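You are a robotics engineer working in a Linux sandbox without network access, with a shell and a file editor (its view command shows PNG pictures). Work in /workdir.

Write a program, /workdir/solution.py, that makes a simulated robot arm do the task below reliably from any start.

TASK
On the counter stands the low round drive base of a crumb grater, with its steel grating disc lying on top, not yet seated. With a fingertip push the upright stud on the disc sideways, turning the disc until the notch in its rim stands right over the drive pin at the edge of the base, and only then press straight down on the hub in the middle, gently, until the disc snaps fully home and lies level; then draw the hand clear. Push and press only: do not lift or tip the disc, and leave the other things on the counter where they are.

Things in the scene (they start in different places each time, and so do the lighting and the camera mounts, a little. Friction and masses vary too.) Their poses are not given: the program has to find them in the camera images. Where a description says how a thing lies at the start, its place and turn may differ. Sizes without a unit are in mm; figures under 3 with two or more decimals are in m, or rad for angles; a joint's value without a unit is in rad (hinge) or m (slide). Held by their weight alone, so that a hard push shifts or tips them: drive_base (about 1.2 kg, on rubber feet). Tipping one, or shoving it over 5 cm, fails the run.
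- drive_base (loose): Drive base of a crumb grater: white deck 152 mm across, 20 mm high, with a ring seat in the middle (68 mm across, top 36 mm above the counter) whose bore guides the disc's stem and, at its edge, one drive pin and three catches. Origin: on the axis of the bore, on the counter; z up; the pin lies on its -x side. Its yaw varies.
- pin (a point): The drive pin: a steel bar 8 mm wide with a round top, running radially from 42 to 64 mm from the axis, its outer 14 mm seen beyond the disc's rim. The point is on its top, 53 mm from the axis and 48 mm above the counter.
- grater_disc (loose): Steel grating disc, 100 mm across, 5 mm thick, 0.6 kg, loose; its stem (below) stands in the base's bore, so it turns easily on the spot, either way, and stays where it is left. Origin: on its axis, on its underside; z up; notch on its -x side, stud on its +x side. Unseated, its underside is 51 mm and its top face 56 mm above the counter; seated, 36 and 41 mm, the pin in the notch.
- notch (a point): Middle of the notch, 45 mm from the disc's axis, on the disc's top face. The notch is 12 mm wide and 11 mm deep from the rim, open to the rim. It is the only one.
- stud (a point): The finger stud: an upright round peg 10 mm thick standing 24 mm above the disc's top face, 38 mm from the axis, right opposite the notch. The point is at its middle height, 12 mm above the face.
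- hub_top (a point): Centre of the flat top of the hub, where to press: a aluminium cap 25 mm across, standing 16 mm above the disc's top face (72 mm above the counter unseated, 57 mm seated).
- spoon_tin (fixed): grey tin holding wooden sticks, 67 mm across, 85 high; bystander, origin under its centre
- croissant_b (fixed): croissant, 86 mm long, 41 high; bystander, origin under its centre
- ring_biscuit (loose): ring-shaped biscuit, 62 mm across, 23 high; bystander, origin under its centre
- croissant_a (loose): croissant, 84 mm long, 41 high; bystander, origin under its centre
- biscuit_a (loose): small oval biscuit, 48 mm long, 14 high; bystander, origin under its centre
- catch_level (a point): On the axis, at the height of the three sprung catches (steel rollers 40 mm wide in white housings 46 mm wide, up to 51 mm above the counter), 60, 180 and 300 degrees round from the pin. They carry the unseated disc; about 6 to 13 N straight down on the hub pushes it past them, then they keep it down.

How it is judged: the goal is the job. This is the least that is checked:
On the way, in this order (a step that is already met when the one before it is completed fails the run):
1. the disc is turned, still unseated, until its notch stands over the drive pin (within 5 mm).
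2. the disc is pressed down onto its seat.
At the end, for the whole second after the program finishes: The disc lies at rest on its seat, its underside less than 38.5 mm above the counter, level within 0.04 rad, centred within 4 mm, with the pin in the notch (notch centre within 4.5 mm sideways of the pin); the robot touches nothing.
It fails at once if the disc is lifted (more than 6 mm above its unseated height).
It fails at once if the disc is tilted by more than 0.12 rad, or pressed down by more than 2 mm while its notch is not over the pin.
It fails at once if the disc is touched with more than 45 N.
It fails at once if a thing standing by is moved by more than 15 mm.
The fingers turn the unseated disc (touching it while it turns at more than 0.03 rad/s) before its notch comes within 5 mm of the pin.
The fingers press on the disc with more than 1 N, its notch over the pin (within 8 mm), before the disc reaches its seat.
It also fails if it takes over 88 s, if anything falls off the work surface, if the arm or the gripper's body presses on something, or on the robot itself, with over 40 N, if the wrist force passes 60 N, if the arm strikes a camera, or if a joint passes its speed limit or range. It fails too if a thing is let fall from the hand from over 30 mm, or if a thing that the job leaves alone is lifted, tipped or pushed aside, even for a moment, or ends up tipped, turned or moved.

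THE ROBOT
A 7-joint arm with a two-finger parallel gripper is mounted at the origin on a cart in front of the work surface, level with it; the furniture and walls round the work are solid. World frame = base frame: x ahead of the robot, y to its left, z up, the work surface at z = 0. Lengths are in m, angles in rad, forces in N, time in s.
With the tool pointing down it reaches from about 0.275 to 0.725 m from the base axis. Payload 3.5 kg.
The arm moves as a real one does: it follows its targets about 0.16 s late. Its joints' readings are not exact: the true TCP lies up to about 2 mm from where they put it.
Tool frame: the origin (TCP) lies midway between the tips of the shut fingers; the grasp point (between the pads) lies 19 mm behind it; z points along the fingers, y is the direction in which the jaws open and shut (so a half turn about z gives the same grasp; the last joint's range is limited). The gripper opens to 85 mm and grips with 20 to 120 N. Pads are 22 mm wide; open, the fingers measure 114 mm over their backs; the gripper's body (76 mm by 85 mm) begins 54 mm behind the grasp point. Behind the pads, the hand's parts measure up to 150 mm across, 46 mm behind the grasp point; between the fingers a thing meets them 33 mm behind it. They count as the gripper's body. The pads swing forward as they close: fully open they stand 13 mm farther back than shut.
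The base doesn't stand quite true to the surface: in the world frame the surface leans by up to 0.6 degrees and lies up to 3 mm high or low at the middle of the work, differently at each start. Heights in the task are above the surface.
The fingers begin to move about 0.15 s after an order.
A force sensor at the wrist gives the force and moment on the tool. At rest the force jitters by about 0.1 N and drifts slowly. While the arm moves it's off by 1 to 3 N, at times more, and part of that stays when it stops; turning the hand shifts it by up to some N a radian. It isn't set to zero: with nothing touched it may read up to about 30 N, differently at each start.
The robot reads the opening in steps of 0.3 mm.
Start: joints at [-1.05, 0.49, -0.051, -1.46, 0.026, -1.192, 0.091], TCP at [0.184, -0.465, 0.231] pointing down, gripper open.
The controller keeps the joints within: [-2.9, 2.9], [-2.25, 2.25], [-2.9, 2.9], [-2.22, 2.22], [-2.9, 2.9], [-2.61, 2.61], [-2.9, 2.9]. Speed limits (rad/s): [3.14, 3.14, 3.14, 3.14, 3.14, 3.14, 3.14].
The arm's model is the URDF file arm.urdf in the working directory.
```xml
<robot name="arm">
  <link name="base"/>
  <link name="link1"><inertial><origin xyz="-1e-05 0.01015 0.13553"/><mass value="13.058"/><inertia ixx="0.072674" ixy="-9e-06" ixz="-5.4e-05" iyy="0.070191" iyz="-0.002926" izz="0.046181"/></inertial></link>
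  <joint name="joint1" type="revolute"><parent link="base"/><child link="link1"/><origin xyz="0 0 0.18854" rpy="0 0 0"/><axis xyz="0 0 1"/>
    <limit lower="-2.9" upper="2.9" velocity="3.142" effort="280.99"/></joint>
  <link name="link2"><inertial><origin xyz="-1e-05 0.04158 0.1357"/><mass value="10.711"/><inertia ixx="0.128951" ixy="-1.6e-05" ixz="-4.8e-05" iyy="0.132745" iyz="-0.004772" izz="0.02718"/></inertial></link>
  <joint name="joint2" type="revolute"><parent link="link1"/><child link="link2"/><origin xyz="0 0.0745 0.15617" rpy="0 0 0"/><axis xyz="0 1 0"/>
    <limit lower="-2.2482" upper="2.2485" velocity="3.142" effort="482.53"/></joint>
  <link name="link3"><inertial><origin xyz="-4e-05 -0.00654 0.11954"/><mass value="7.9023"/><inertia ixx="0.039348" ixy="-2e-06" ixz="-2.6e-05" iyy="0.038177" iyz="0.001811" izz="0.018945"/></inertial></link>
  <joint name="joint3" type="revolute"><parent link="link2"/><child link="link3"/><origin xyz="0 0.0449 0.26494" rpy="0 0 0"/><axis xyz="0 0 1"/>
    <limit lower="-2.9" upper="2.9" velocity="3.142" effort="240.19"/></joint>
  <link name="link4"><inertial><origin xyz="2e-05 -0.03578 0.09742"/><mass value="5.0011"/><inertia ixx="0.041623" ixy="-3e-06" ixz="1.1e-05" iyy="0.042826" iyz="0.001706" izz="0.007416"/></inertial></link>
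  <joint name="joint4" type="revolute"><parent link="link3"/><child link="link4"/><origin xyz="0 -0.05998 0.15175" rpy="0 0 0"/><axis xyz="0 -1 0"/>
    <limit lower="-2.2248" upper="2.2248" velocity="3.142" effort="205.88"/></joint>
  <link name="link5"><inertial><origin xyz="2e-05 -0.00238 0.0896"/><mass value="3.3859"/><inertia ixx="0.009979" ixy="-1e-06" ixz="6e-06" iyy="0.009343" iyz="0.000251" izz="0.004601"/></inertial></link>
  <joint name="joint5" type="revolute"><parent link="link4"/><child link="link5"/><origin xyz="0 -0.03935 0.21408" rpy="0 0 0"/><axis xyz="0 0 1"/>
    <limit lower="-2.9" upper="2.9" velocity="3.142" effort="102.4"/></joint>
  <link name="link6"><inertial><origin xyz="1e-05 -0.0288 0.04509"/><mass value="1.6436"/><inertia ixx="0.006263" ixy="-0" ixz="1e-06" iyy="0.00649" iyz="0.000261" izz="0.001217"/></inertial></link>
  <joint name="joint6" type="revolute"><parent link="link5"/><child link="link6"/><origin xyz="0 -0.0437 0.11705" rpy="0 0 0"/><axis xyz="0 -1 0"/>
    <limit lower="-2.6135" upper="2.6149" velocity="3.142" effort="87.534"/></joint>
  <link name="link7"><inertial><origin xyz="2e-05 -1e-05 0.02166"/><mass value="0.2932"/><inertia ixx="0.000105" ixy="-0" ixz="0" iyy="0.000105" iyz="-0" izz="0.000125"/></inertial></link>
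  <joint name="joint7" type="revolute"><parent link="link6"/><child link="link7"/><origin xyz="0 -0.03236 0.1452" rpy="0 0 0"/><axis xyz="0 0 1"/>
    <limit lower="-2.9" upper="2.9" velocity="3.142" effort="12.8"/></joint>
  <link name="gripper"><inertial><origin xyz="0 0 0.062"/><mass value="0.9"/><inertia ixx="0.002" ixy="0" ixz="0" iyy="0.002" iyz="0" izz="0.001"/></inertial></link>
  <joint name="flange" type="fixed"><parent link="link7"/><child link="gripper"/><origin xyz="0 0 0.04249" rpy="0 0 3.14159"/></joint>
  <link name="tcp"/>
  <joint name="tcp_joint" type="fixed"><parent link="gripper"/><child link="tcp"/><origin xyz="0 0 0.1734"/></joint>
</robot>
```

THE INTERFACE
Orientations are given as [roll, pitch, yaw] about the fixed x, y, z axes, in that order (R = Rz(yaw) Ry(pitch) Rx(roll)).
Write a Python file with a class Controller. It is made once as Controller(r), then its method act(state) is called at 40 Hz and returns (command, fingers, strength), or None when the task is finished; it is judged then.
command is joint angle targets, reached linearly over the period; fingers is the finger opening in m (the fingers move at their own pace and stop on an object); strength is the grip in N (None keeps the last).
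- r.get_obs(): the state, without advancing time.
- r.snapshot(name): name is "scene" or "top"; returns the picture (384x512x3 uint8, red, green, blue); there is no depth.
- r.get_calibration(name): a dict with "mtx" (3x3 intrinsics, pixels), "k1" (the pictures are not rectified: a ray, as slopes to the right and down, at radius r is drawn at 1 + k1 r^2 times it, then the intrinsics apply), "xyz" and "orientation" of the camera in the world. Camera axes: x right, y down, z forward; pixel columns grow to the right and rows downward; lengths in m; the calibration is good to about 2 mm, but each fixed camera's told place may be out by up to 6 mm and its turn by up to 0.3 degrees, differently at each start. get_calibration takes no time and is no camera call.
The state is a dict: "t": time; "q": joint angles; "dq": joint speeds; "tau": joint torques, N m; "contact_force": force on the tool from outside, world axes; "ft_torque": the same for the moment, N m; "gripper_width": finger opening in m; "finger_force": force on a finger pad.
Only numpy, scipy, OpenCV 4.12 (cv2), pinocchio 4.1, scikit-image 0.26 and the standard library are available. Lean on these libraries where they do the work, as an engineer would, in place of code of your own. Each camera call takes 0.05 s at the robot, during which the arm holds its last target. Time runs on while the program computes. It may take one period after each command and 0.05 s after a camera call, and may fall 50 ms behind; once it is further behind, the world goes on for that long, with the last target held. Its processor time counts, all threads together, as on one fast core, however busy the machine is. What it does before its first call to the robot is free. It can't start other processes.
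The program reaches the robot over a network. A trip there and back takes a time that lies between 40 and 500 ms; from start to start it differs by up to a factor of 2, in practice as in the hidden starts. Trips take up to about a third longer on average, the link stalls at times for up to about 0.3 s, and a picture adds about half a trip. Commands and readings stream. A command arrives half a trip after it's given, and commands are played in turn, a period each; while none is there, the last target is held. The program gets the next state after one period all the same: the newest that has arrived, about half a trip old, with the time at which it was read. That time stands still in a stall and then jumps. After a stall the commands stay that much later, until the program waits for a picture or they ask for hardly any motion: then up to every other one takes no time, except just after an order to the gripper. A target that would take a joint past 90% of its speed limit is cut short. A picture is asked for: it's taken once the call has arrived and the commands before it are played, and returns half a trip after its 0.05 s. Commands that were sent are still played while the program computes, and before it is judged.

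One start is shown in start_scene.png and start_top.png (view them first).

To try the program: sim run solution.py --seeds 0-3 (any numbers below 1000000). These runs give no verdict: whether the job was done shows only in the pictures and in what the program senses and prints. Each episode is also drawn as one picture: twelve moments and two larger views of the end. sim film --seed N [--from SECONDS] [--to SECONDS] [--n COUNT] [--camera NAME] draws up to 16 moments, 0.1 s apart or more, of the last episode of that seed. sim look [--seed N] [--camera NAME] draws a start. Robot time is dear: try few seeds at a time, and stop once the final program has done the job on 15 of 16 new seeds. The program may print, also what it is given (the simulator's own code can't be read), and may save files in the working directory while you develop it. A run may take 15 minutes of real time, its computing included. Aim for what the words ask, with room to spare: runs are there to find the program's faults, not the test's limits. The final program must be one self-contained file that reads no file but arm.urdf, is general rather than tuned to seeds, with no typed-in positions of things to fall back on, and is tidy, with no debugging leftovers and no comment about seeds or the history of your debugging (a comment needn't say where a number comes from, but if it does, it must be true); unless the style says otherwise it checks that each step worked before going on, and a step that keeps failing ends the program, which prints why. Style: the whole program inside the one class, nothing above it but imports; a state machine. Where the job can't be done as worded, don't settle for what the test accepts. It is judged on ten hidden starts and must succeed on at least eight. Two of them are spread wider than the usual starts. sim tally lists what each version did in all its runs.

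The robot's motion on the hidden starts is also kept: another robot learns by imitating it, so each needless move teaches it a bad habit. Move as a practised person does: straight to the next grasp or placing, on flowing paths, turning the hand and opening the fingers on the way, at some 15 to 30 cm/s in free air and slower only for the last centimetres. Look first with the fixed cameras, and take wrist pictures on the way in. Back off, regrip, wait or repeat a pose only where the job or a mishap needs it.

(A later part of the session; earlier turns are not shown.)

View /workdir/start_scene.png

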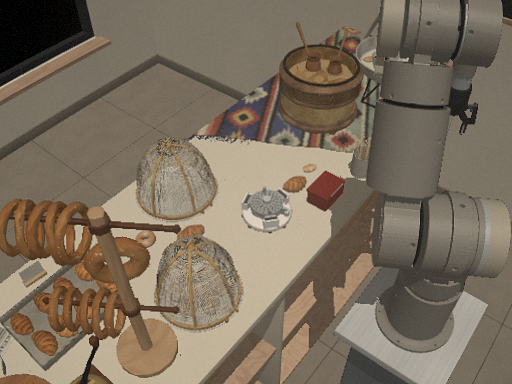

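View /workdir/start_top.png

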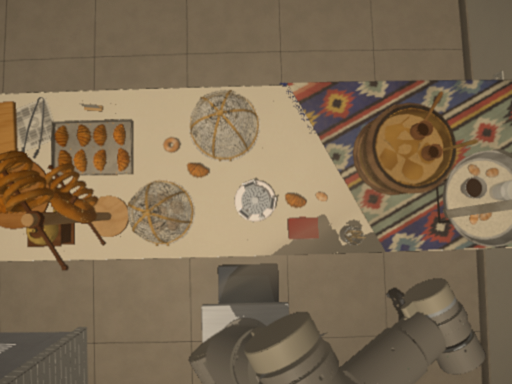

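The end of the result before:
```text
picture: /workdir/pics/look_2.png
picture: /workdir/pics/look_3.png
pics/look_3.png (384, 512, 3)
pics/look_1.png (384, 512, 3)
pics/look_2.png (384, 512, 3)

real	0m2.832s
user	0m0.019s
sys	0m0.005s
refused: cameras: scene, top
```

```bash
cd /workdir; mkdir -p looks data; for s in $(seq 0 23); do for c in scene top; do f=$(sim look --seed $s --camera $c | awk '{print $2}'); mv $f looks/${c}_$s.png; done; done
python3 -c "
import cv2,numpy as np
for c,(y,x) in (('scene',(130,170)),('top',(120,160))):
    t=[cv2.resize(cv2.imread(f'looks/{c}_{s}.png')[y:y+160,x:x+200],None,fx=1.6,fy=1.6,interpolation=cv2.INTER_CUBIC) for s in range(24)]
    cv2.imwrite(f'm_{c}.png',np.vstack([np.hstack(t[i:i+6]) for i in range(0,24,6)]))
"
cat > cap.py <<'E'
import numpy as np, pickle, time
class Controller:
    def __init__(s,r): s.r=r
    def act(s,st):
        d={'st':st}
        for c in('scene','top'):
            d[c]=[s.r.snapshot(c) for _ in range(2)]; d['cal_'+c]=s.r.get_calibration(c)
            print(c,d['cal_'+c], s.r.get_obs()['t'])
        print(st)
        pickle.dump(d,open('data/cap_%d.pkl'%(time.time()*1000),'wb'))
        return None
E
sim run cap.py --seeds 0-3; ls data
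```

View /workdir/m_scene.png

View /workdir/m_top.png

```text
seed 0: ran (2.15 s)
  peaks (forces smoothed over 0.04 s; joint_speed as a share of its limit): {'wrist_N': 0.06, 'joint_speed': 0.0}
  printed:
    scene {'mtx': array([[497.30159677,   0.        , 259.93687225],
           [  0.        , 497.30159677, 191.04360797],
           [  0.        ,   0.        ,   1.        ]]), 'k1': -0.13909534670700024, 'xyz': array([-0.07054971,  0.74448175,  1.14313286]), 'orientation': array([-2.38008798,  0.02145373, -2.50358289])} 0.375
    top {'mtx': array([[377.46416623,   0.        , 253.63418341],
           [  0.        , 377.46416623, 183.94387171],
           [  0.        ,   0.        ,   1.        ]]), 'k1': -0.043589754930706624, 'xyz': array([ 0.52033386, -0.03933181,  1.3881619 ]), 'orientation': array([-3.08667956,  0.00406695, -1.5681073 ])} 0.8
    {'t': 0.0, 'q': array([-1.04954938,  0.48993971, -0.04891511, -1.46663006,  0.02670441,
           -1.19232925,  0.0911239 ]), 'dq': array([-0.00191582, -0.0018107 , -0.00160294, -0.00029391,  0.00180851,
            0.00593723,  0.00081412]), 'tau': array([-2.98388678e-01, -7.48154288e+01, -7.45816689e+00,  2.30264203e+01,
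           -1.97487679e+00, -1.95131345e-03,  3.55155731e-02]), 'contact_force': array([  6.30020705,  12.34439206, -20.69187198]), 'ft_torque': array([ 0.39521479, -0.01510228,  0.10858887]), 'finger_force': 0.0, 'gripper_width': 0.085248}
seed 1: ran (2.19 s)
  peaks (forces smoothed over 0.04 s; joint_speed as a share of its limit): {'wrist_N': 0.06, 'joint_speed': 0.0}
  printed:
    scene {'mtx': array([[497.30159677,   0.        , 259.93687225],
           [  0.        , 497.30159677, 191.04360797],
           [  0.        ,   0.        ,   1.        ]]), 'k1': -0.13909534670700024, 'xyz': array([-0.04512869,  0.7698413 ,  1.14322735]), 'orientation': array([-2.37868502e+00, -2.44958887e-03, -2.45767865e+00])} 0.3917
    top {'mtx': array([[377.46416623,   0.        , 253.63418341],
           [  0.        , 377.46416623, 183.94387171],
           [  0.        ,   0.        ,   1.        ]]), 'k1': -0.043589754930706624, 'xyz': array([ 0.53130519, -0.04153978,  1.381248  ]), 'orientation': array([-3.11926269, -0.00667531, -1.5900572 ])} 0.8333
    {'t': 0.0, 'q': array([-1.04966145,  0.4899544 , -0.04902267, -1.46020886,  0.02669443,
           -1.19229783,  0.09109334]), 'dq': array([-0.00137187, -0.00051181,  0.00478984,  0.00373404,  0.00209358,
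            0.00232378,  0.00190778]), 'tau': array([ 2.14259819e-01, -7.49236720e+01, -7.09674804e+00,  2.73228934e+01,
           -1.91287555e+00,  2.81353462e-02,  3.49148515e-02]), 'contact_force': array([  1.90331788, -11.6004364 ,  -5.33115072]), 'ft_torque': array([ 0.03367922, -0.01502649,  0.02147865]), 'finger_force': 0.0, 'gripper_width': 0.085248}
seed 2: ran (2.1 s)
  peaks (forces smoothed over 0.04 s; joint_speed as a share of its limit): {'wrist_N': 0.05, 'joint_speed': 0.0}
  printed:
    scene {'mtx': array([[497.30159677,   0.        , 259.93687225],
           [  0.        , 497.30159677, 191.04360797],
           [  0.        ,   0.        ,   1.        ]]), 'k1': -0.13909534670700024, 'xyz': array([-0.07743155,  0.74257798,  1.14826651]), 'orientation': array([-2.38099346,  0.00512866, -2.46546551])} 0.35
    top {'mtx': array([[377.46416623,   0.        , 253.63418341],
           [  0.        , 377.46416623, 183.94387171],
           [  0.        ,   0.        ,   1.        ]]), 'k1': -0.043589754930706624, 'xyz': array([ 0.50366179, -0.0595995 ,  1.40901619]), 'orientation': array([-3.0873885 ,  0.01141574, -1.60021999])} 0.75
    {'t': 0.0, 'q': array([-1.04948957,  0.48995494, -0.04889737, -1.46019513,  0.02669661,
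           -1.19229028,  0.09110361]), 'dq': array([ 0.00381768,  0.00088092,  0.00369792, -0.00225454,  0.0020787 ,
            0.00146454,  0.00077896]), 'tau': array([-6.74093875e-01, -7.48598625e+01, -7.52981458e+00,  2.72962266e+01,
           -1.97659052e+00, -5.16830121e-02, -6.01010541e-03]), 'contact_force': array([ -0.46894569,  -4.55847665, -17.71254047]), 'ft_torque': array([ 0.10768942, -0.26042295,  0.06232108]), 'finger_force': 0.0, 'gripper_width': 0.085248}
seed 3: ran (2.48 s)
  peaks (forces smoothed over 0.04 s; joint_speed as a share of its limit): {'wrist_N': 0.06, 'joint_speed': 0.0}
  printed:
    scene {'mtx': array([[497.30159677,   0.        , 259.93687225],
           [  0.        , 497.30159677, 191.04360797],
           [  0.        ,   0.        ,   1.        ]]), 'k1': -0.13909534670700024, 'xyz': array([-0.0772298 ,  0.75891024,  1.14224096]), 'orientation': array([-2.37049331, -0.00686049, -2.44629768])} 0.5167
    top {'mtx': array([[377.46416623,   0.        , 253.63418341],
           [  0.        , 377.46416623, 183.94387171],
           [  0.        ,   0.        ,   1.        ]]), 'k1': -0.043589754930706624, 'xyz': array([ 0.50746236, -0.05428663,  1.40165962]), 'orientation': array([-3.09335116,  0.00596361, -1.58327431])} 1.1
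    {'t': 0.0, 'q': array([-1.04947004,  0.48995179, -0.04884188, -1.46660885,  0.02673856,
           -1.19228195,  0.09110836]), 'dq': array([ 2.20068050e-03,  1.65665040e-03,  3.36901032e-04, -1.56156929e-03,
            2.54982874e-04, -2.23669842e-03,  8.64878535e-05]), 'tau': array([-8.08751442e-01, -7.52982545e+01, -7.79228057e+00,  2.29029127e+01,
           -1.98393964e+00, -7.52461033e-02,  4.31182944e-02]), 'contact_force': array([ 5.77559554, -0.12270603,  0.34505543]), 'ft_torque': array([-0.00767703, -0.07926446,  0.03931546]), 'finger_force': 0.0, 'gripper_width': 0.085248}
4 run
cap_1799188496952.pkl
cap_1799188497132.pkl
cap_1799188497168.pkl
cap_1799188497229.pkl
```

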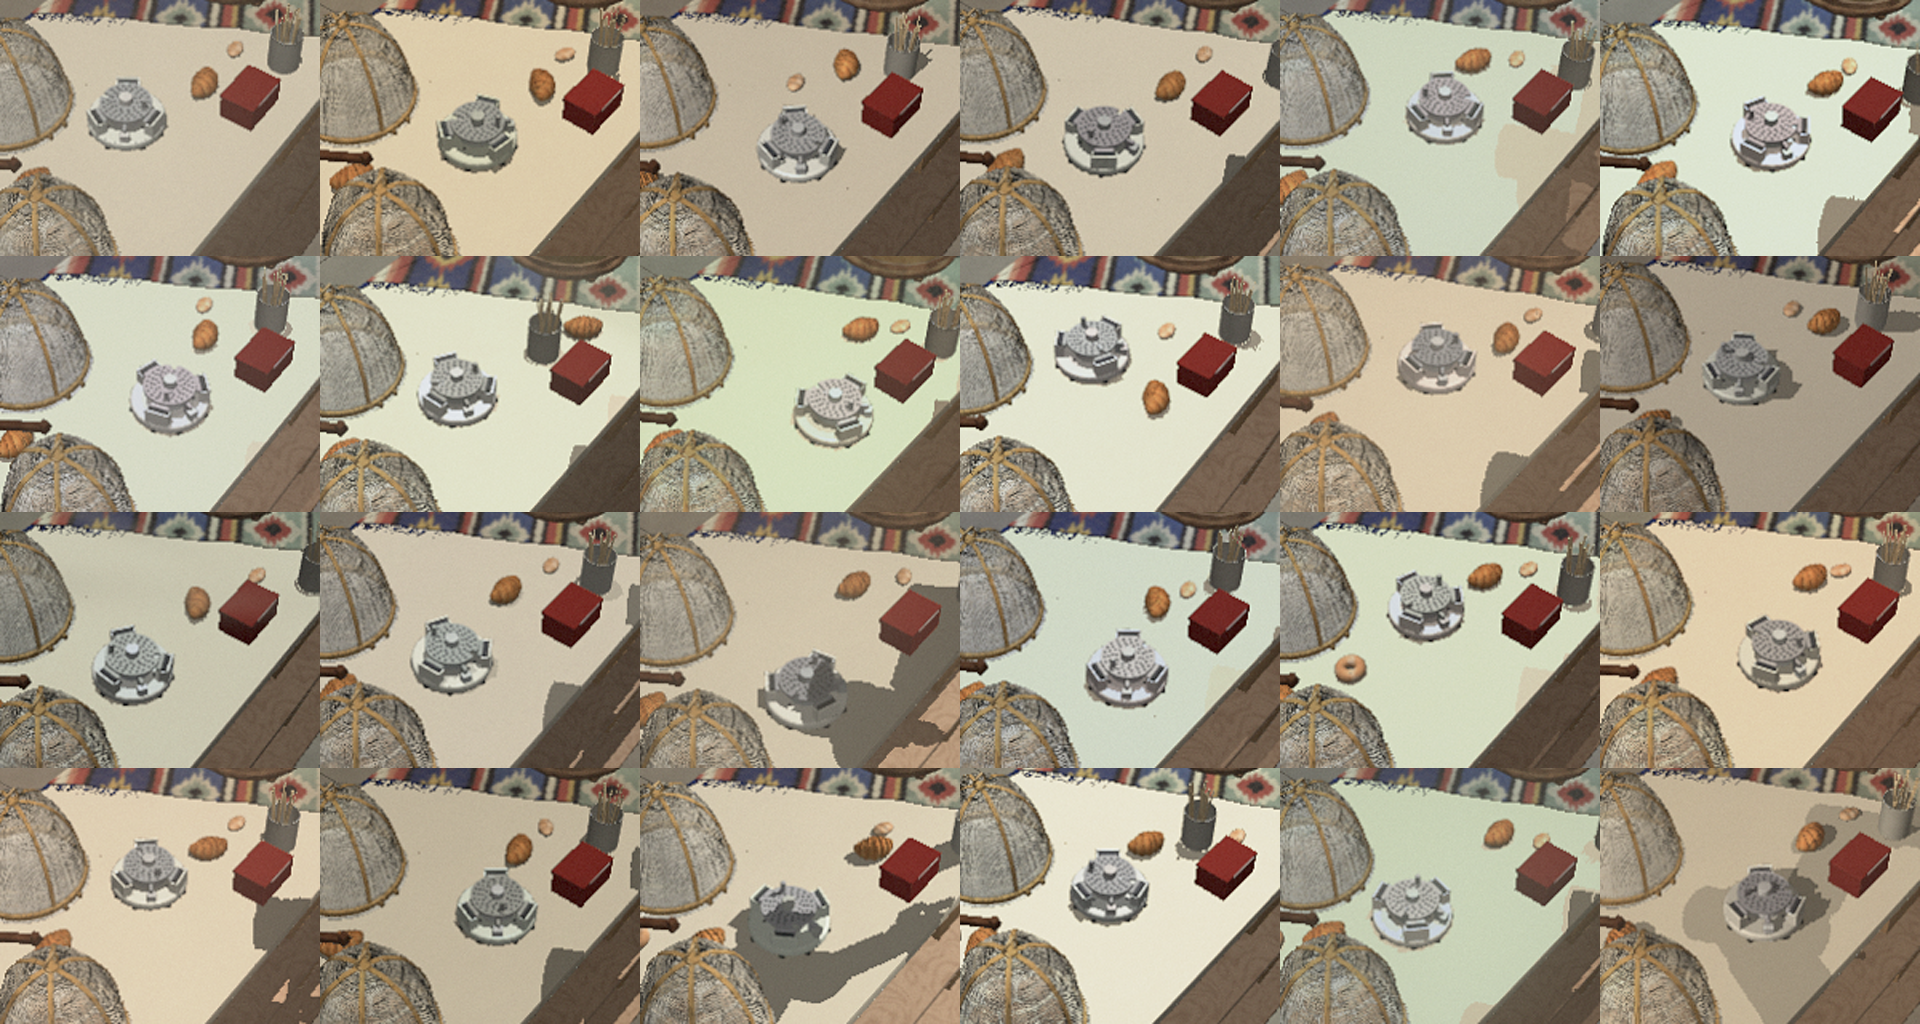

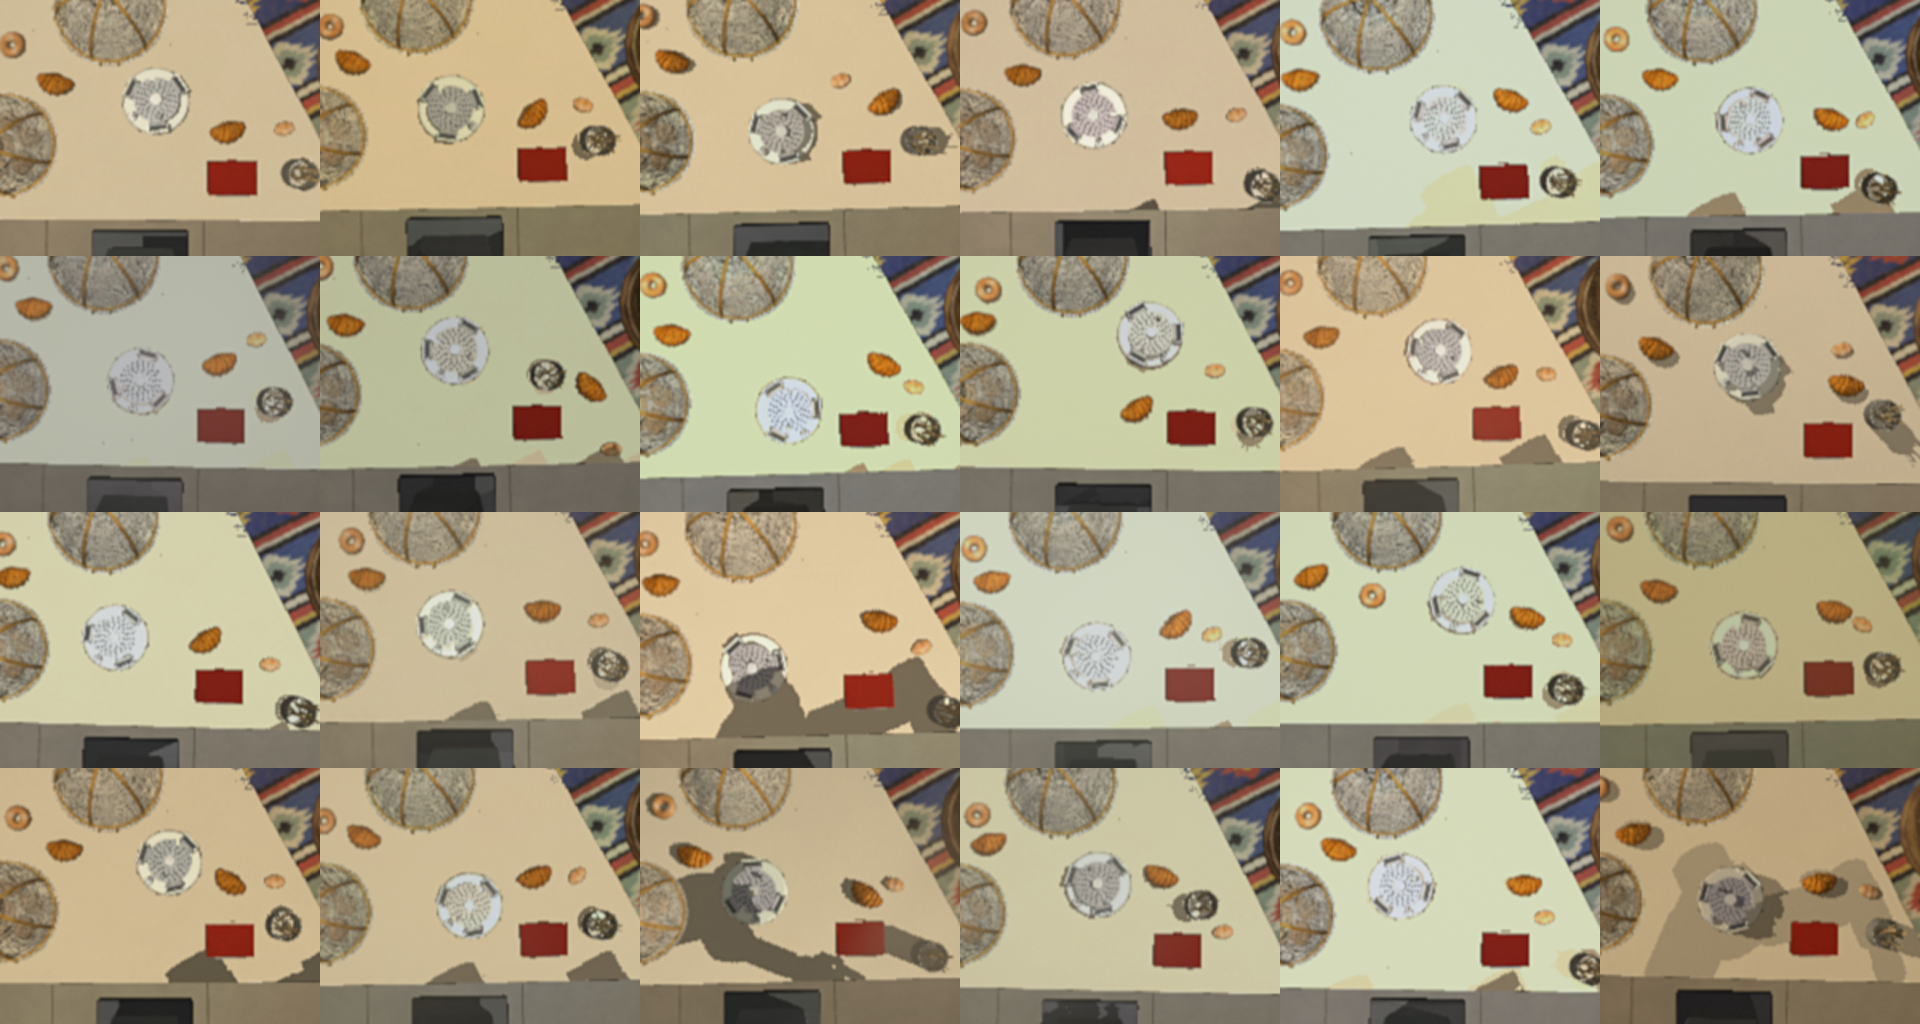

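```bash
cd /workdir; python3 -c "
import cv2,numpy as np
cs=[(127,113),(477,133),(797,143),(1104,138),(1445,108),(1771,133),(170,396),(457,389),(833,412),(1091,348),(1436,358),(1741,366)]
ct=[(155,101),(451,108),(783,131),(1094,115),(1443,118),(1749,120),(141,381),(454,350),(789,410),(1150,335),(1438,350),(1747,367)]
for c,(y0,x0),C,h,f in (('scene',(130,170),cs,30,8),('top',(120,160),ct,24,10)):
    t=[]
    for s,(u,v) in enumerate(C):
        x=int((u%320)/1.6+x0);y=int((v%256)/1.6+y0)
        t.append(cv2.resize(cv2.imread(f'looks/{c}_{s}.png')[y-h:y+h,x-h:x+h],None,fx=f,fy=f,interpolation=cv2.INTER_LANCZOS4))
    cv2.imwrite(f'm_{c}.png',np.vstack([np.hstack(t[i:i+4]) for i in range(0,12,4)]))
"; ls pics
```

View /workdir/m_scene.png

View /workdir/m_top.png

```text
look_1.png
look_2.png
look_3.png
```

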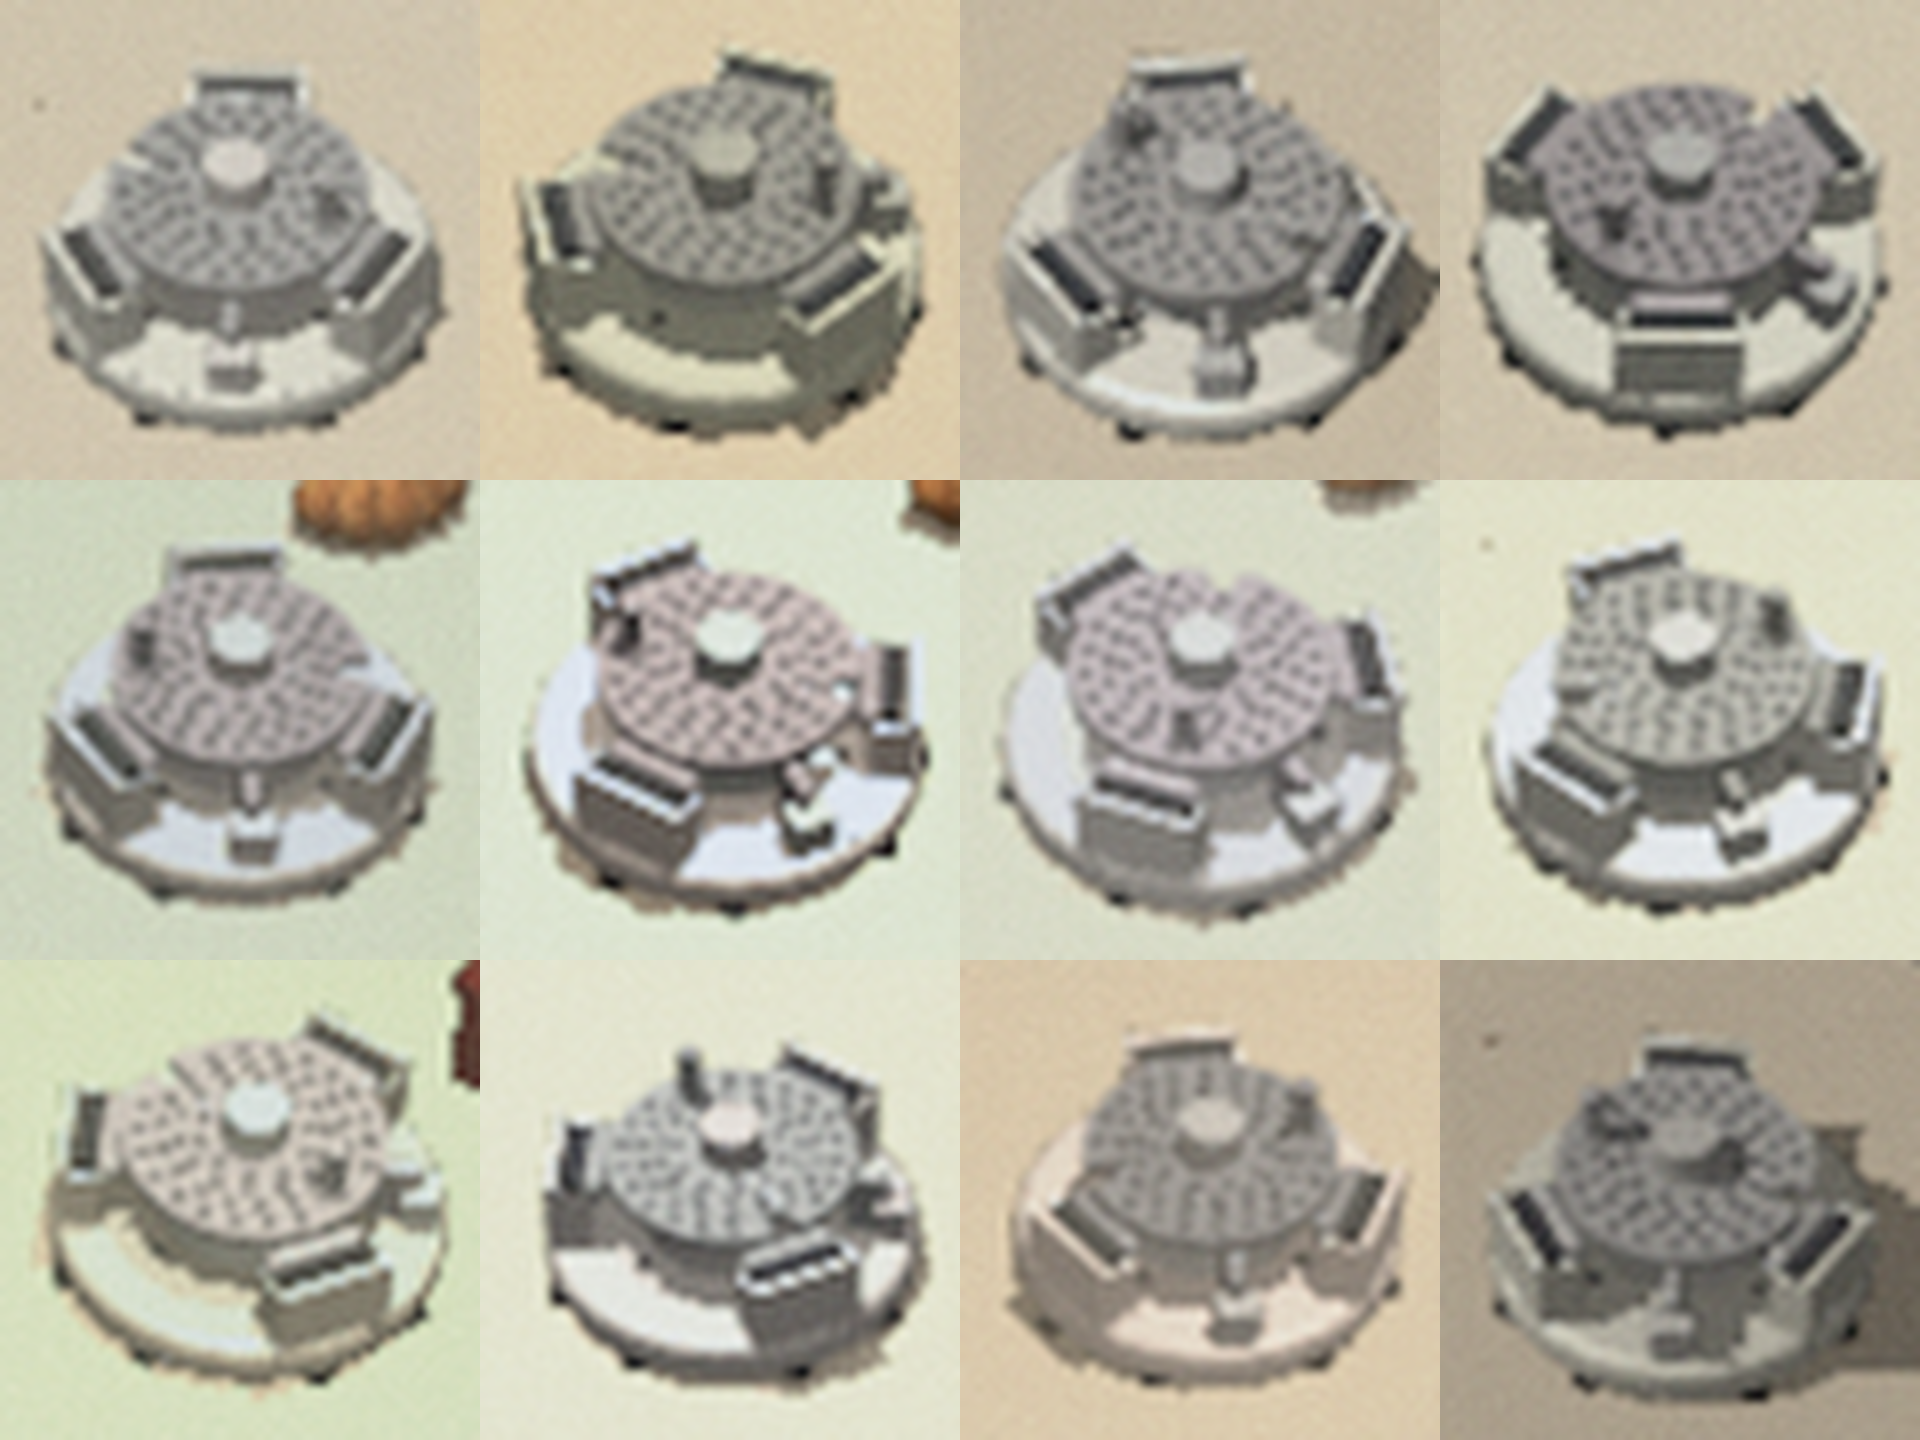

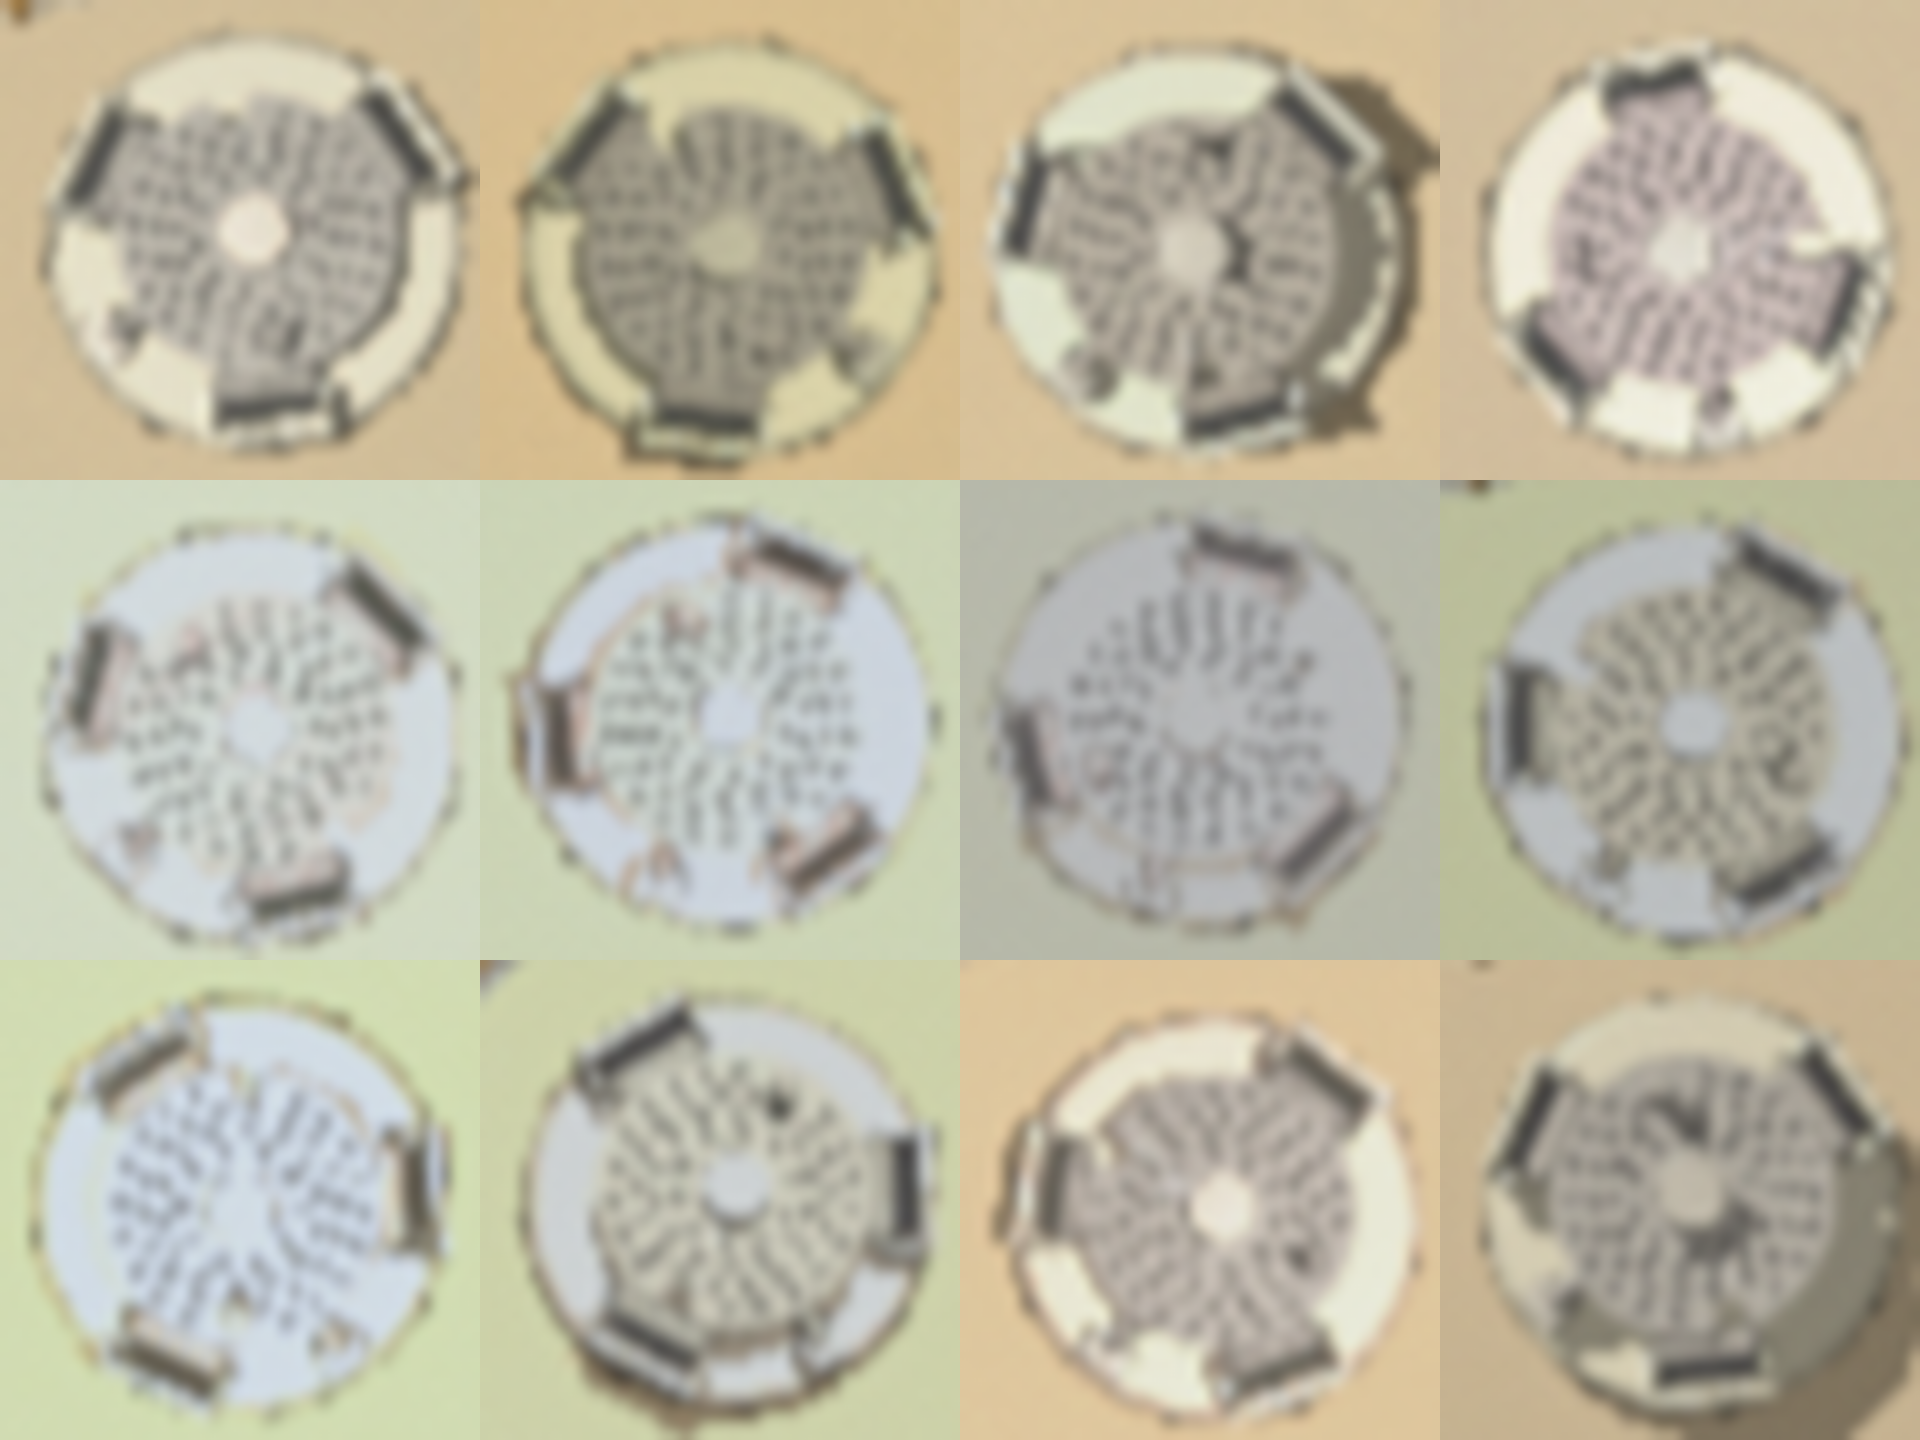

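```bash
cd /workdir; for s in $(seq 24 59); do for c in scene top; do f=$(sim look --seed $s --camera $c | awk '{print $2}'); mv $f looks/${c}_$s.png; done; done
cat > common.py <<'E'
import numpy as np,cv2,pickle,glob
from scipy.spatial.transform import Rotation as Rot
def proj(cal,P):
    R=Rot.from_euler('xyz',cal['orientation']).as_matrix()
    c=(P-cal['xyz'])@R; s=c[...,:2]/c[...,2:]
    s=s*(1+cal['k1']*(s**2).sum(-1,keepdims=True)); return s*cal['mtx'][0,0]+cal['mtx'][:2,2]
def back(cal,uv,z):
    s=cv2.undistortPoints(np.float64(uv).reshape(-1,1,2),cal['mtx'],np.array([cal['k1'],0,0,0]))[:,0]
    d=np.c_[s,np.ones(len(s))]@Rot.from_euler('xyz',cal['orientation']).as_matrix().T
    return cal['xyz']+d*((z-cal['xyz'][2])/d[:,2:])
E
cat > reg.py <<'E'
from common import *
from scipy.optimize import least_squares
caps=[pickle.load(open(f,'rb')) for f in sorted(glob.glob('data/cap*'))]
ref=[c for c in caps if abs(c['cal_top']['xyz'][0]-.52033)<1e-4][0]
print([np.std(ref[c][0].astype(float)-ref[c][1])/1.414 for c in('scene','top')])
sift=cv2.SIFT_create(contrastThreshold=.02); out={}
for c in('scene','top'):
    cal=ref['cal_'+c]; k,d=sift.detectAndCompute(cv2.cvtColor(ref[c][0],cv2.COLOR_RGB2GRAY),None)
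    P=back(cal,[p.pt for p in k],0.0); ok=(P[:,0]>.33)&(P[:,0]<.95)&(np.hypot(P[:,0]-.5,P[:,1]+.1)>.2)&(P[:,1]<(.3 if c=='scene' else .65))
    P=P[ok];d=d[ok]
    for s in range(60):
        im=cv2.imread(f'looks/{c}_{s}.png')[...,::-1].copy()
        k2,d2=sift.detectAndCompute(cv2.cvtColor(im,cv2.COLOR_RGB2GRAY),None)
        m=[a for a,b in cv2.BFMatcher().knnMatch(d,d2,k=2) if a.distance<.75*b.distance]
        X=P[[a.queryIdx for a in m]];U=np.array([k2[a.trainIdx].pt for a in m])
        mk=lambda p:dict(cal,xyz=cal['xyz']+p[:3],orientation=cal['orientation']+p[3:])
        f=lambda p:np.r_[(proj(mk(p),X)-U).ravel(),p[:3]/.03]
        r=least_squares(f,np.zeros(6),loss='soft_l1');r=least_squares(f,r.x,loss='cauchy')
        out.setdefault(s,{})[c]=(im,mk(r.x))
        if s<5: print(c,s,len(m),np.median(abs(r.fun)).round(2),mk(r.x)['xyz'].round(3),mk(r.x)['orientation'].round(3))
pickle.dump(out,open('looks.pkl','wb'))
E
python3 reg.py
cat > c1.py <<'E'
from common import *
import time
from scipy.optimize import minimize
from scipy.ndimage import map_coordinates
L=pickle.load(open('looks.pkl','rb'))
def ortho(g,cal,x,y,z):
    X,Y=np.meshgrid(x,y,indexing='ij');uv=proj(cal,np.stack([X,Y,X*0+z],-1)).astype('f4')
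    return cv2.remap(g,uv[...,0],uv[...,1],cv2.INTER_CUBIC)
res={};T=[]
for s in L:
  for c in('scene','top'):
    im,cal=L[s][c];g=np.log(im.astype('f4').mean(2)+10);g=g-cv2.GaussianBlur(g,(0,0),2)
    x=np.arange(.3,.8,.002);y=np.arange(-.3,.25,.002);o=ortho(g,cal,x,y,.05)
    u=np.arange(-40,41)*.002;X,Y=np.meshgrid(u,u,indexing='ij');best=(-1,)
    for a in np.radians(np.arange(0,120,5)):
        t=np.zeros_like(X)
        for k in range(3):
            b=a+k*2*np.pi/3;r=X*np.cos(b)+Y*np.sin(b);w=-X*np.sin(b)+Y*np.cos(b)
            t-=np.exp(-((r-.063)/.004)**2)*(abs(w)<.02)
        t=(t-cv2.GaussianBlur(t,(0,0),3)).astype('f4')
        m=cv2.matchTemplate(o,t,cv2.TM_CCOEFF_NORMED);i=np.unravel_index(m.argmax(),m.shape)
        best=max(best,(m[i],x[i[0]+40],y[i[1]+40],a))
    def f(p):
        b=p[2]+np.arange(3)[:,None]*2*np.pi/3;w=np.linspace(-.02,.02,15)
        P=np.stack([p[0]+p[3]*np.cos(b)-w*np.sin(b),p[1]+p[3]*np.sin(b)+w*np.cos(b),b*w*0+.05],-1).reshape(-1,3)
        return map_coordinates(g,proj(cal,P).T[::-1],order=1).mean()
    p0=np.r_[best[1:],.063];p=minimize(f,p0,method='Nelder-Mead',options=dict(initial_simplex=p0+np.r_[np.zeros((1,4)),np.diag([.001,.001,.02,.001])])).x
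    res[s,c]=p;print(s,c,round(best[0],2),p.round(4),end=' | ' if c=='scene' else '\n')
pickle.dump(res,open('c1.pkl','wb'))
E
python3 c1.py
```

```text
[np.float64(2.173055743971018), np.float64(0.5425903248668492)]
scene 0 447 0.05 [-0.07   0.745  1.143] [-2.38   0.021 -2.504]
scene 1 203 0.35 [-0.06   0.762  1.158] [-2.384  0.006 -2.461]
scene 2 196 0.28 [-0.069  0.744  1.151] [-2.38  -0.004 -2.473]
scene 3 216 0.25 [-0.071  0.749  1.162] [-2.388 -0.01  -2.451]
scene 4 197 0.33 [-0.063  0.765  1.168] [-2.386  0.    -2.473]
top 0 923 0.02 [ 0.52  -0.039  1.388] [-3.087  0.004 -1.568]
top 1 466 0.2 [ 0.528 -0.051  1.387] [-3.111 -0.005 -1.593]
top 2 468 0.28 [ 0.509 -0.055  1.412] [-3.093  0.007 -1.603]
top 3 492 0.27 [ 0.525 -0.056  1.407] [-3.104  0.011 -1.588]
top 4 438 0.21 [ 0.53  -0.053  1.387] [-3.083e+00 -2.000e-03 -1.603e+00]
0 scene 0.54 [ 0.5884 -0.0459  1.1195  0.0631] | 0 top 0.52 [ 0.6013 -0.0454  1.1523  0.062 ]
1 scene 0.52 [ 0.5465 -0.0144  0.881   0.0632] | 1 top 0.53 [ 0.558  -0.0149  0.89    0.0622]
2 scene 0.51 [ 0.502  -0.0245  1.2981  0.0629] | 2 top 0.48 [ 0.5134 -0.0243  1.2843  0.0623]
3 scene 0.5 [ 0.5393 -0.0033  0.174   0.0628] | 3 top 0.49 [ 0.5507 -0.0021  0.1802  0.0612]
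4 scene 0.49 [ 0.5591 -0.0856  1.2458  0.0629] | 4 top 0.61 [ 0.5733 -0.0873  1.2669  0.0618]
5 scene 0.47 [ 0.5377 -0.0481  1.6606  0.0623] | 5 top 0.62 [ 0.5483 -0.0484  1.6707  0.0622]
6 scene 0.55 [ 0.5164 -0.0324  1.8281  0.062 ] | 6 top 0.62 [ 0.5266 -0.0322  1.8301  0.0622]
7 scene 0.43 [ 0.5791 -0.0367  1.5397  0.0626] | 7 top 0.58 [ 0.5939 -0.037   1.542   0.0612]
8 scene 0.5 [ 0.463  -0.048   0.5699  0.0621] | 8 top 0.63 [ 0.4727 -0.0486  0.5682  0.0623]
9 scene 0.48 [ 0.6294 -0.1218  0.5442  0.063 ] | 9 top 0.56 [ 0.6403 -0.1236  0.5491  0.0624]
10 scene 0.52 [ 0.5824 -0.0899  1.3852  0.063 ] | 10 top 0.52 [ 0.597  -0.0916  1.3868  0.0619]
11 scene 0.59 [ 0.5787 -0.0345  1.1469  0.0632] | 11 top 0.6 [ 0.592  -0.0371  1.1622  0.0624]
12 scene 0.49 [0.5227 0.022  1.467  0.0631] | 12 top 0.61 [0.5327 0.0245 1.4724 0.0621]
13 scene 0.49 [0.5405 0.0061 1.5952 0.0624] | 13 top 0.51 [0.5507 0.0052 1.6161 0.0622]
14 scene 0.47 [0.4736 0.0376 0.7044 0.0628] | 14 top 0.42 [0.4852 0.0381 0.7295 0.0614]
15 scene 0.51 [ 0.4796 -0.0091  1.1768  0.0637] | 15 top 0.59 [ 0.4913 -0.0099  1.1793  0.0624]
16 scene 0.46 [ 0.6001 -0.1131  1.7549  0.0624] | 16 top 0.58 [ 0.6129 -0.1145  1.7776  0.0621]
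17 scene 0.57 [ 0.4935 -0.0288  1.8031  0.0621] | 17 top 0.56 [ 0.5056 -0.0289  1.8271  0.0619]
18 scene 0.47 [ 0.5956 -0.0804  1.2593  0.0628] | 18 top 0.54 [ 0.6072 -0.0813  1.2839  0.062 ]
19 scene 0.52 [ 0.4961 -0.0483  1.2089  0.063 ] | 19 top 0.55 [ 0.5078 -0.0494  1.21    0.0618]
20 scene 0.52 [0.527  0.0209 0.0168 0.0617] | 20 top 0.51 [0.54   0.0207 0.0414 0.0618]
21 scene 0.43 [ 0.5625 -0.0332  1.2535  0.0643] | 21 top 0.42 [ 0.576  -0.0331  1.2659  0.0621]
22 scene 0.47 [0.558  0.0244 0.299  0.0623] | 22 top 0.64 [0.5706 0.0246 0.2976 0.0625]
23 scene 0.56 [ 0.4994 -0.0225  1.2998  0.0627] | 23 top 0.57 [ 0.5124 -0.0229  1.3156  0.0621]
24 scene 0.49 [ 0.5966 -0.0741  0.0096  0.0622] | 24 top 0.64 [ 0.6107 -0.076  -0.0027  0.063 ]
25 scene 0.55 [ 0.5911 -0.1172  1.8301  0.0622] | 25 top 0.61 [ 0.6043 -0.1175  1.8253  0.0624]
26 scene 0.51 [0.5635 0.0333 0.4178 0.0623] | 26 top 0.53 [0.5744 0.0341 0.4378 0.0619]
27 scene 0.53 [ 0.5179 -0.012   1.7329  0.0634] | 27 top 0.61 [ 0.5301 -0.0101  1.7425  0.0626]
28 scene 0.54 [ 0.5201 -0.052   1.1499  0.064 ] | 28 top 0.6 [ 0.5293 -0.0519  1.1624  0.0622]
29 scene 0.52 [0.5117 0.0626 1.6033 0.0622] | 29 top 0.6 [0.5235 0.0634 1.6098 0.0622]
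30 scene 0.57 [0.5276 0.0125 0.1775 0.0629] | 30 top 0.55 [0.5383 0.0119 0.1854 0.062 ]
31 scene 0.43 [ 0.5852 -0.0571  2.0234  0.0633] | 31 top 0.44 [ 0.5977 -0.055   2.0308  0.0621]
32 scene 0.46 [0.5476 0.062  1.7311 0.0644] | 32 top 0.65 [0.5598 0.066  1.7156 0.0628]
33 scene 0.45 [0.5254 0.0417 1.5926 0.0626] | 33 top 0.55 [0.5379 0.0412 1.5807 0.0624]
34 scene 0.44 [ 0.5094 -0.0471  0.296   0.0629] | 34 top 0.55 [ 0.5203 -0.047   0.2963  0.0622]
35 scene 0.51 [ 0.5658 -0.0611  0.8791  0.0628] | 35 top 0.51 [ 0.5783 -0.0617  0.9004  0.0627]
36 scene 0.47 [ 0.5915 -0.0731  1.8971  0.0625] | 36 top 0.58 [ 0.6042 -0.0734  1.8904  0.062 ]
37 scene 0.47 [0.5587 0.0683 0.3899 0.0618] | 37 top 0.54 [0.5712 0.0686 0.4142 0.0625]
38 scene 0.47 [ 0.6137 -0.12    0.2666  0.063 ] | 38 top 0.56 [ 0.6252 -0.1218  0.2562  0.0623]
39 scene 0.48 [0.5173 0.0264 1.7197 0.0622] | 39 top 0.57 [0.5271 0.0267 1.6901 0.0622]
40 scene 0.51 [ 0.5051 -0.0548  1.2152  0.0634] | 40 top 0.53 [ 0.5155 -0.0545  1.2152  0.0618]
41 scene 0.47 [0.5328 0.0678 0.6622 0.0616] | 41 top 0.51 [0.5438 0.0683 0.6612 0.0615]
42 scene 0.45 [ 0.5192 -0.0354  0.3744  0.0632] | 42 top 0.47 [ 0.529  -0.036   0.4016  0.0621]
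43 scene 0.48 [ 0.5244 -0.0714  0.6577  0.0619] | 43 top 0.56 [ 0.5377 -0.0705  0.6959  0.0621]
44 scene 0.59 [4.999e-01 2.000e-04 9.512e-01 6.320e-02] | 44 top 0.59 [5.133e-01 9.000e-04 9.384e-01 6.220e-02]
45 scene 0.56 [0.4963 0.0315 0.6246 0.0623] | 45 top 0.6 [0.5075 0.0313 0.6295 0.0622]
46 scene 0.43 [ 0.5629 -0.027   0.2097  0.0629] | 46 top 0.57 [ 0.5728 -0.026   0.253   0.0624]
47 scene 0.51 [ 0.5282 -0.0816  1.3055  0.0629] | 47 top 0.62 [ 0.5401 -0.0829  1.3075  0.062 ]
48 scene 0.44 [0.5332 0.0183 0.3891 0.0636] | 48 top 0.5 [0.5448 0.0204 0.3907 0.0621]
49 scene 0.46 [0.491  0.0359 0.2334 0.0633] | 49 top 0.56 [0.5004 0.0385 0.2299 0.0623]
50 scene 0.51 [0.4732 0.0546 0.9488 0.0629] | 50 top 0.49 [0.4856 0.0545 0.9269 0.0626]
51 scene 0.46 [ 0.6411 -0.1473  1.5202  0.0625] | 51 top 0.61 [ 0.6539 -0.1484  1.5428  0.0622]
52 scene 0.63 [ 0.5268 -0.0386  1.1168  0.0632] | 52 top 0.56 [ 0.5391 -0.039   1.0725  0.0619]
53 scene 0.5 [0.5517 0.0405 0.8592 0.0619] | 53 top 0.56 [0.5629 0.0412 0.88   0.0622]
54 scene 0.55 [0.5528 0.043  0.1435 0.0624] | 54 top 0.6 [0.5643 0.0438 0.1553 0.0623]
55 scene 0.46 [ 0.5044 -0.0433  1.5442  0.0626] | 55 top 0.57 [ 0.5145 -0.0442  1.5576  0.0622]
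56 scene 0.57 [ 0.6091 -0.1255  0.4551  0.0619] | 56 top 0.54 [ 0.623  -0.1267  0.4711  0.0619]
57 scene 0.51 [ 0.539  -0.0965  1.7446  0.0616] | 57 top 0.58 [ 0.5503 -0.0975  1.7614  0.0618]
58 scene 0.59 [ 0.5861 -0.0694  1.4979  0.0622] | 58 top 0.52 [ 0.5979 -0.0695  1.5215  0.0621]
59 scene 0.5 [ 0.5068 -0.0492  1.8498  0.0629] | 59 top 0.61 [ 0.5204 -0.0482  1.8254  0.0622]
```

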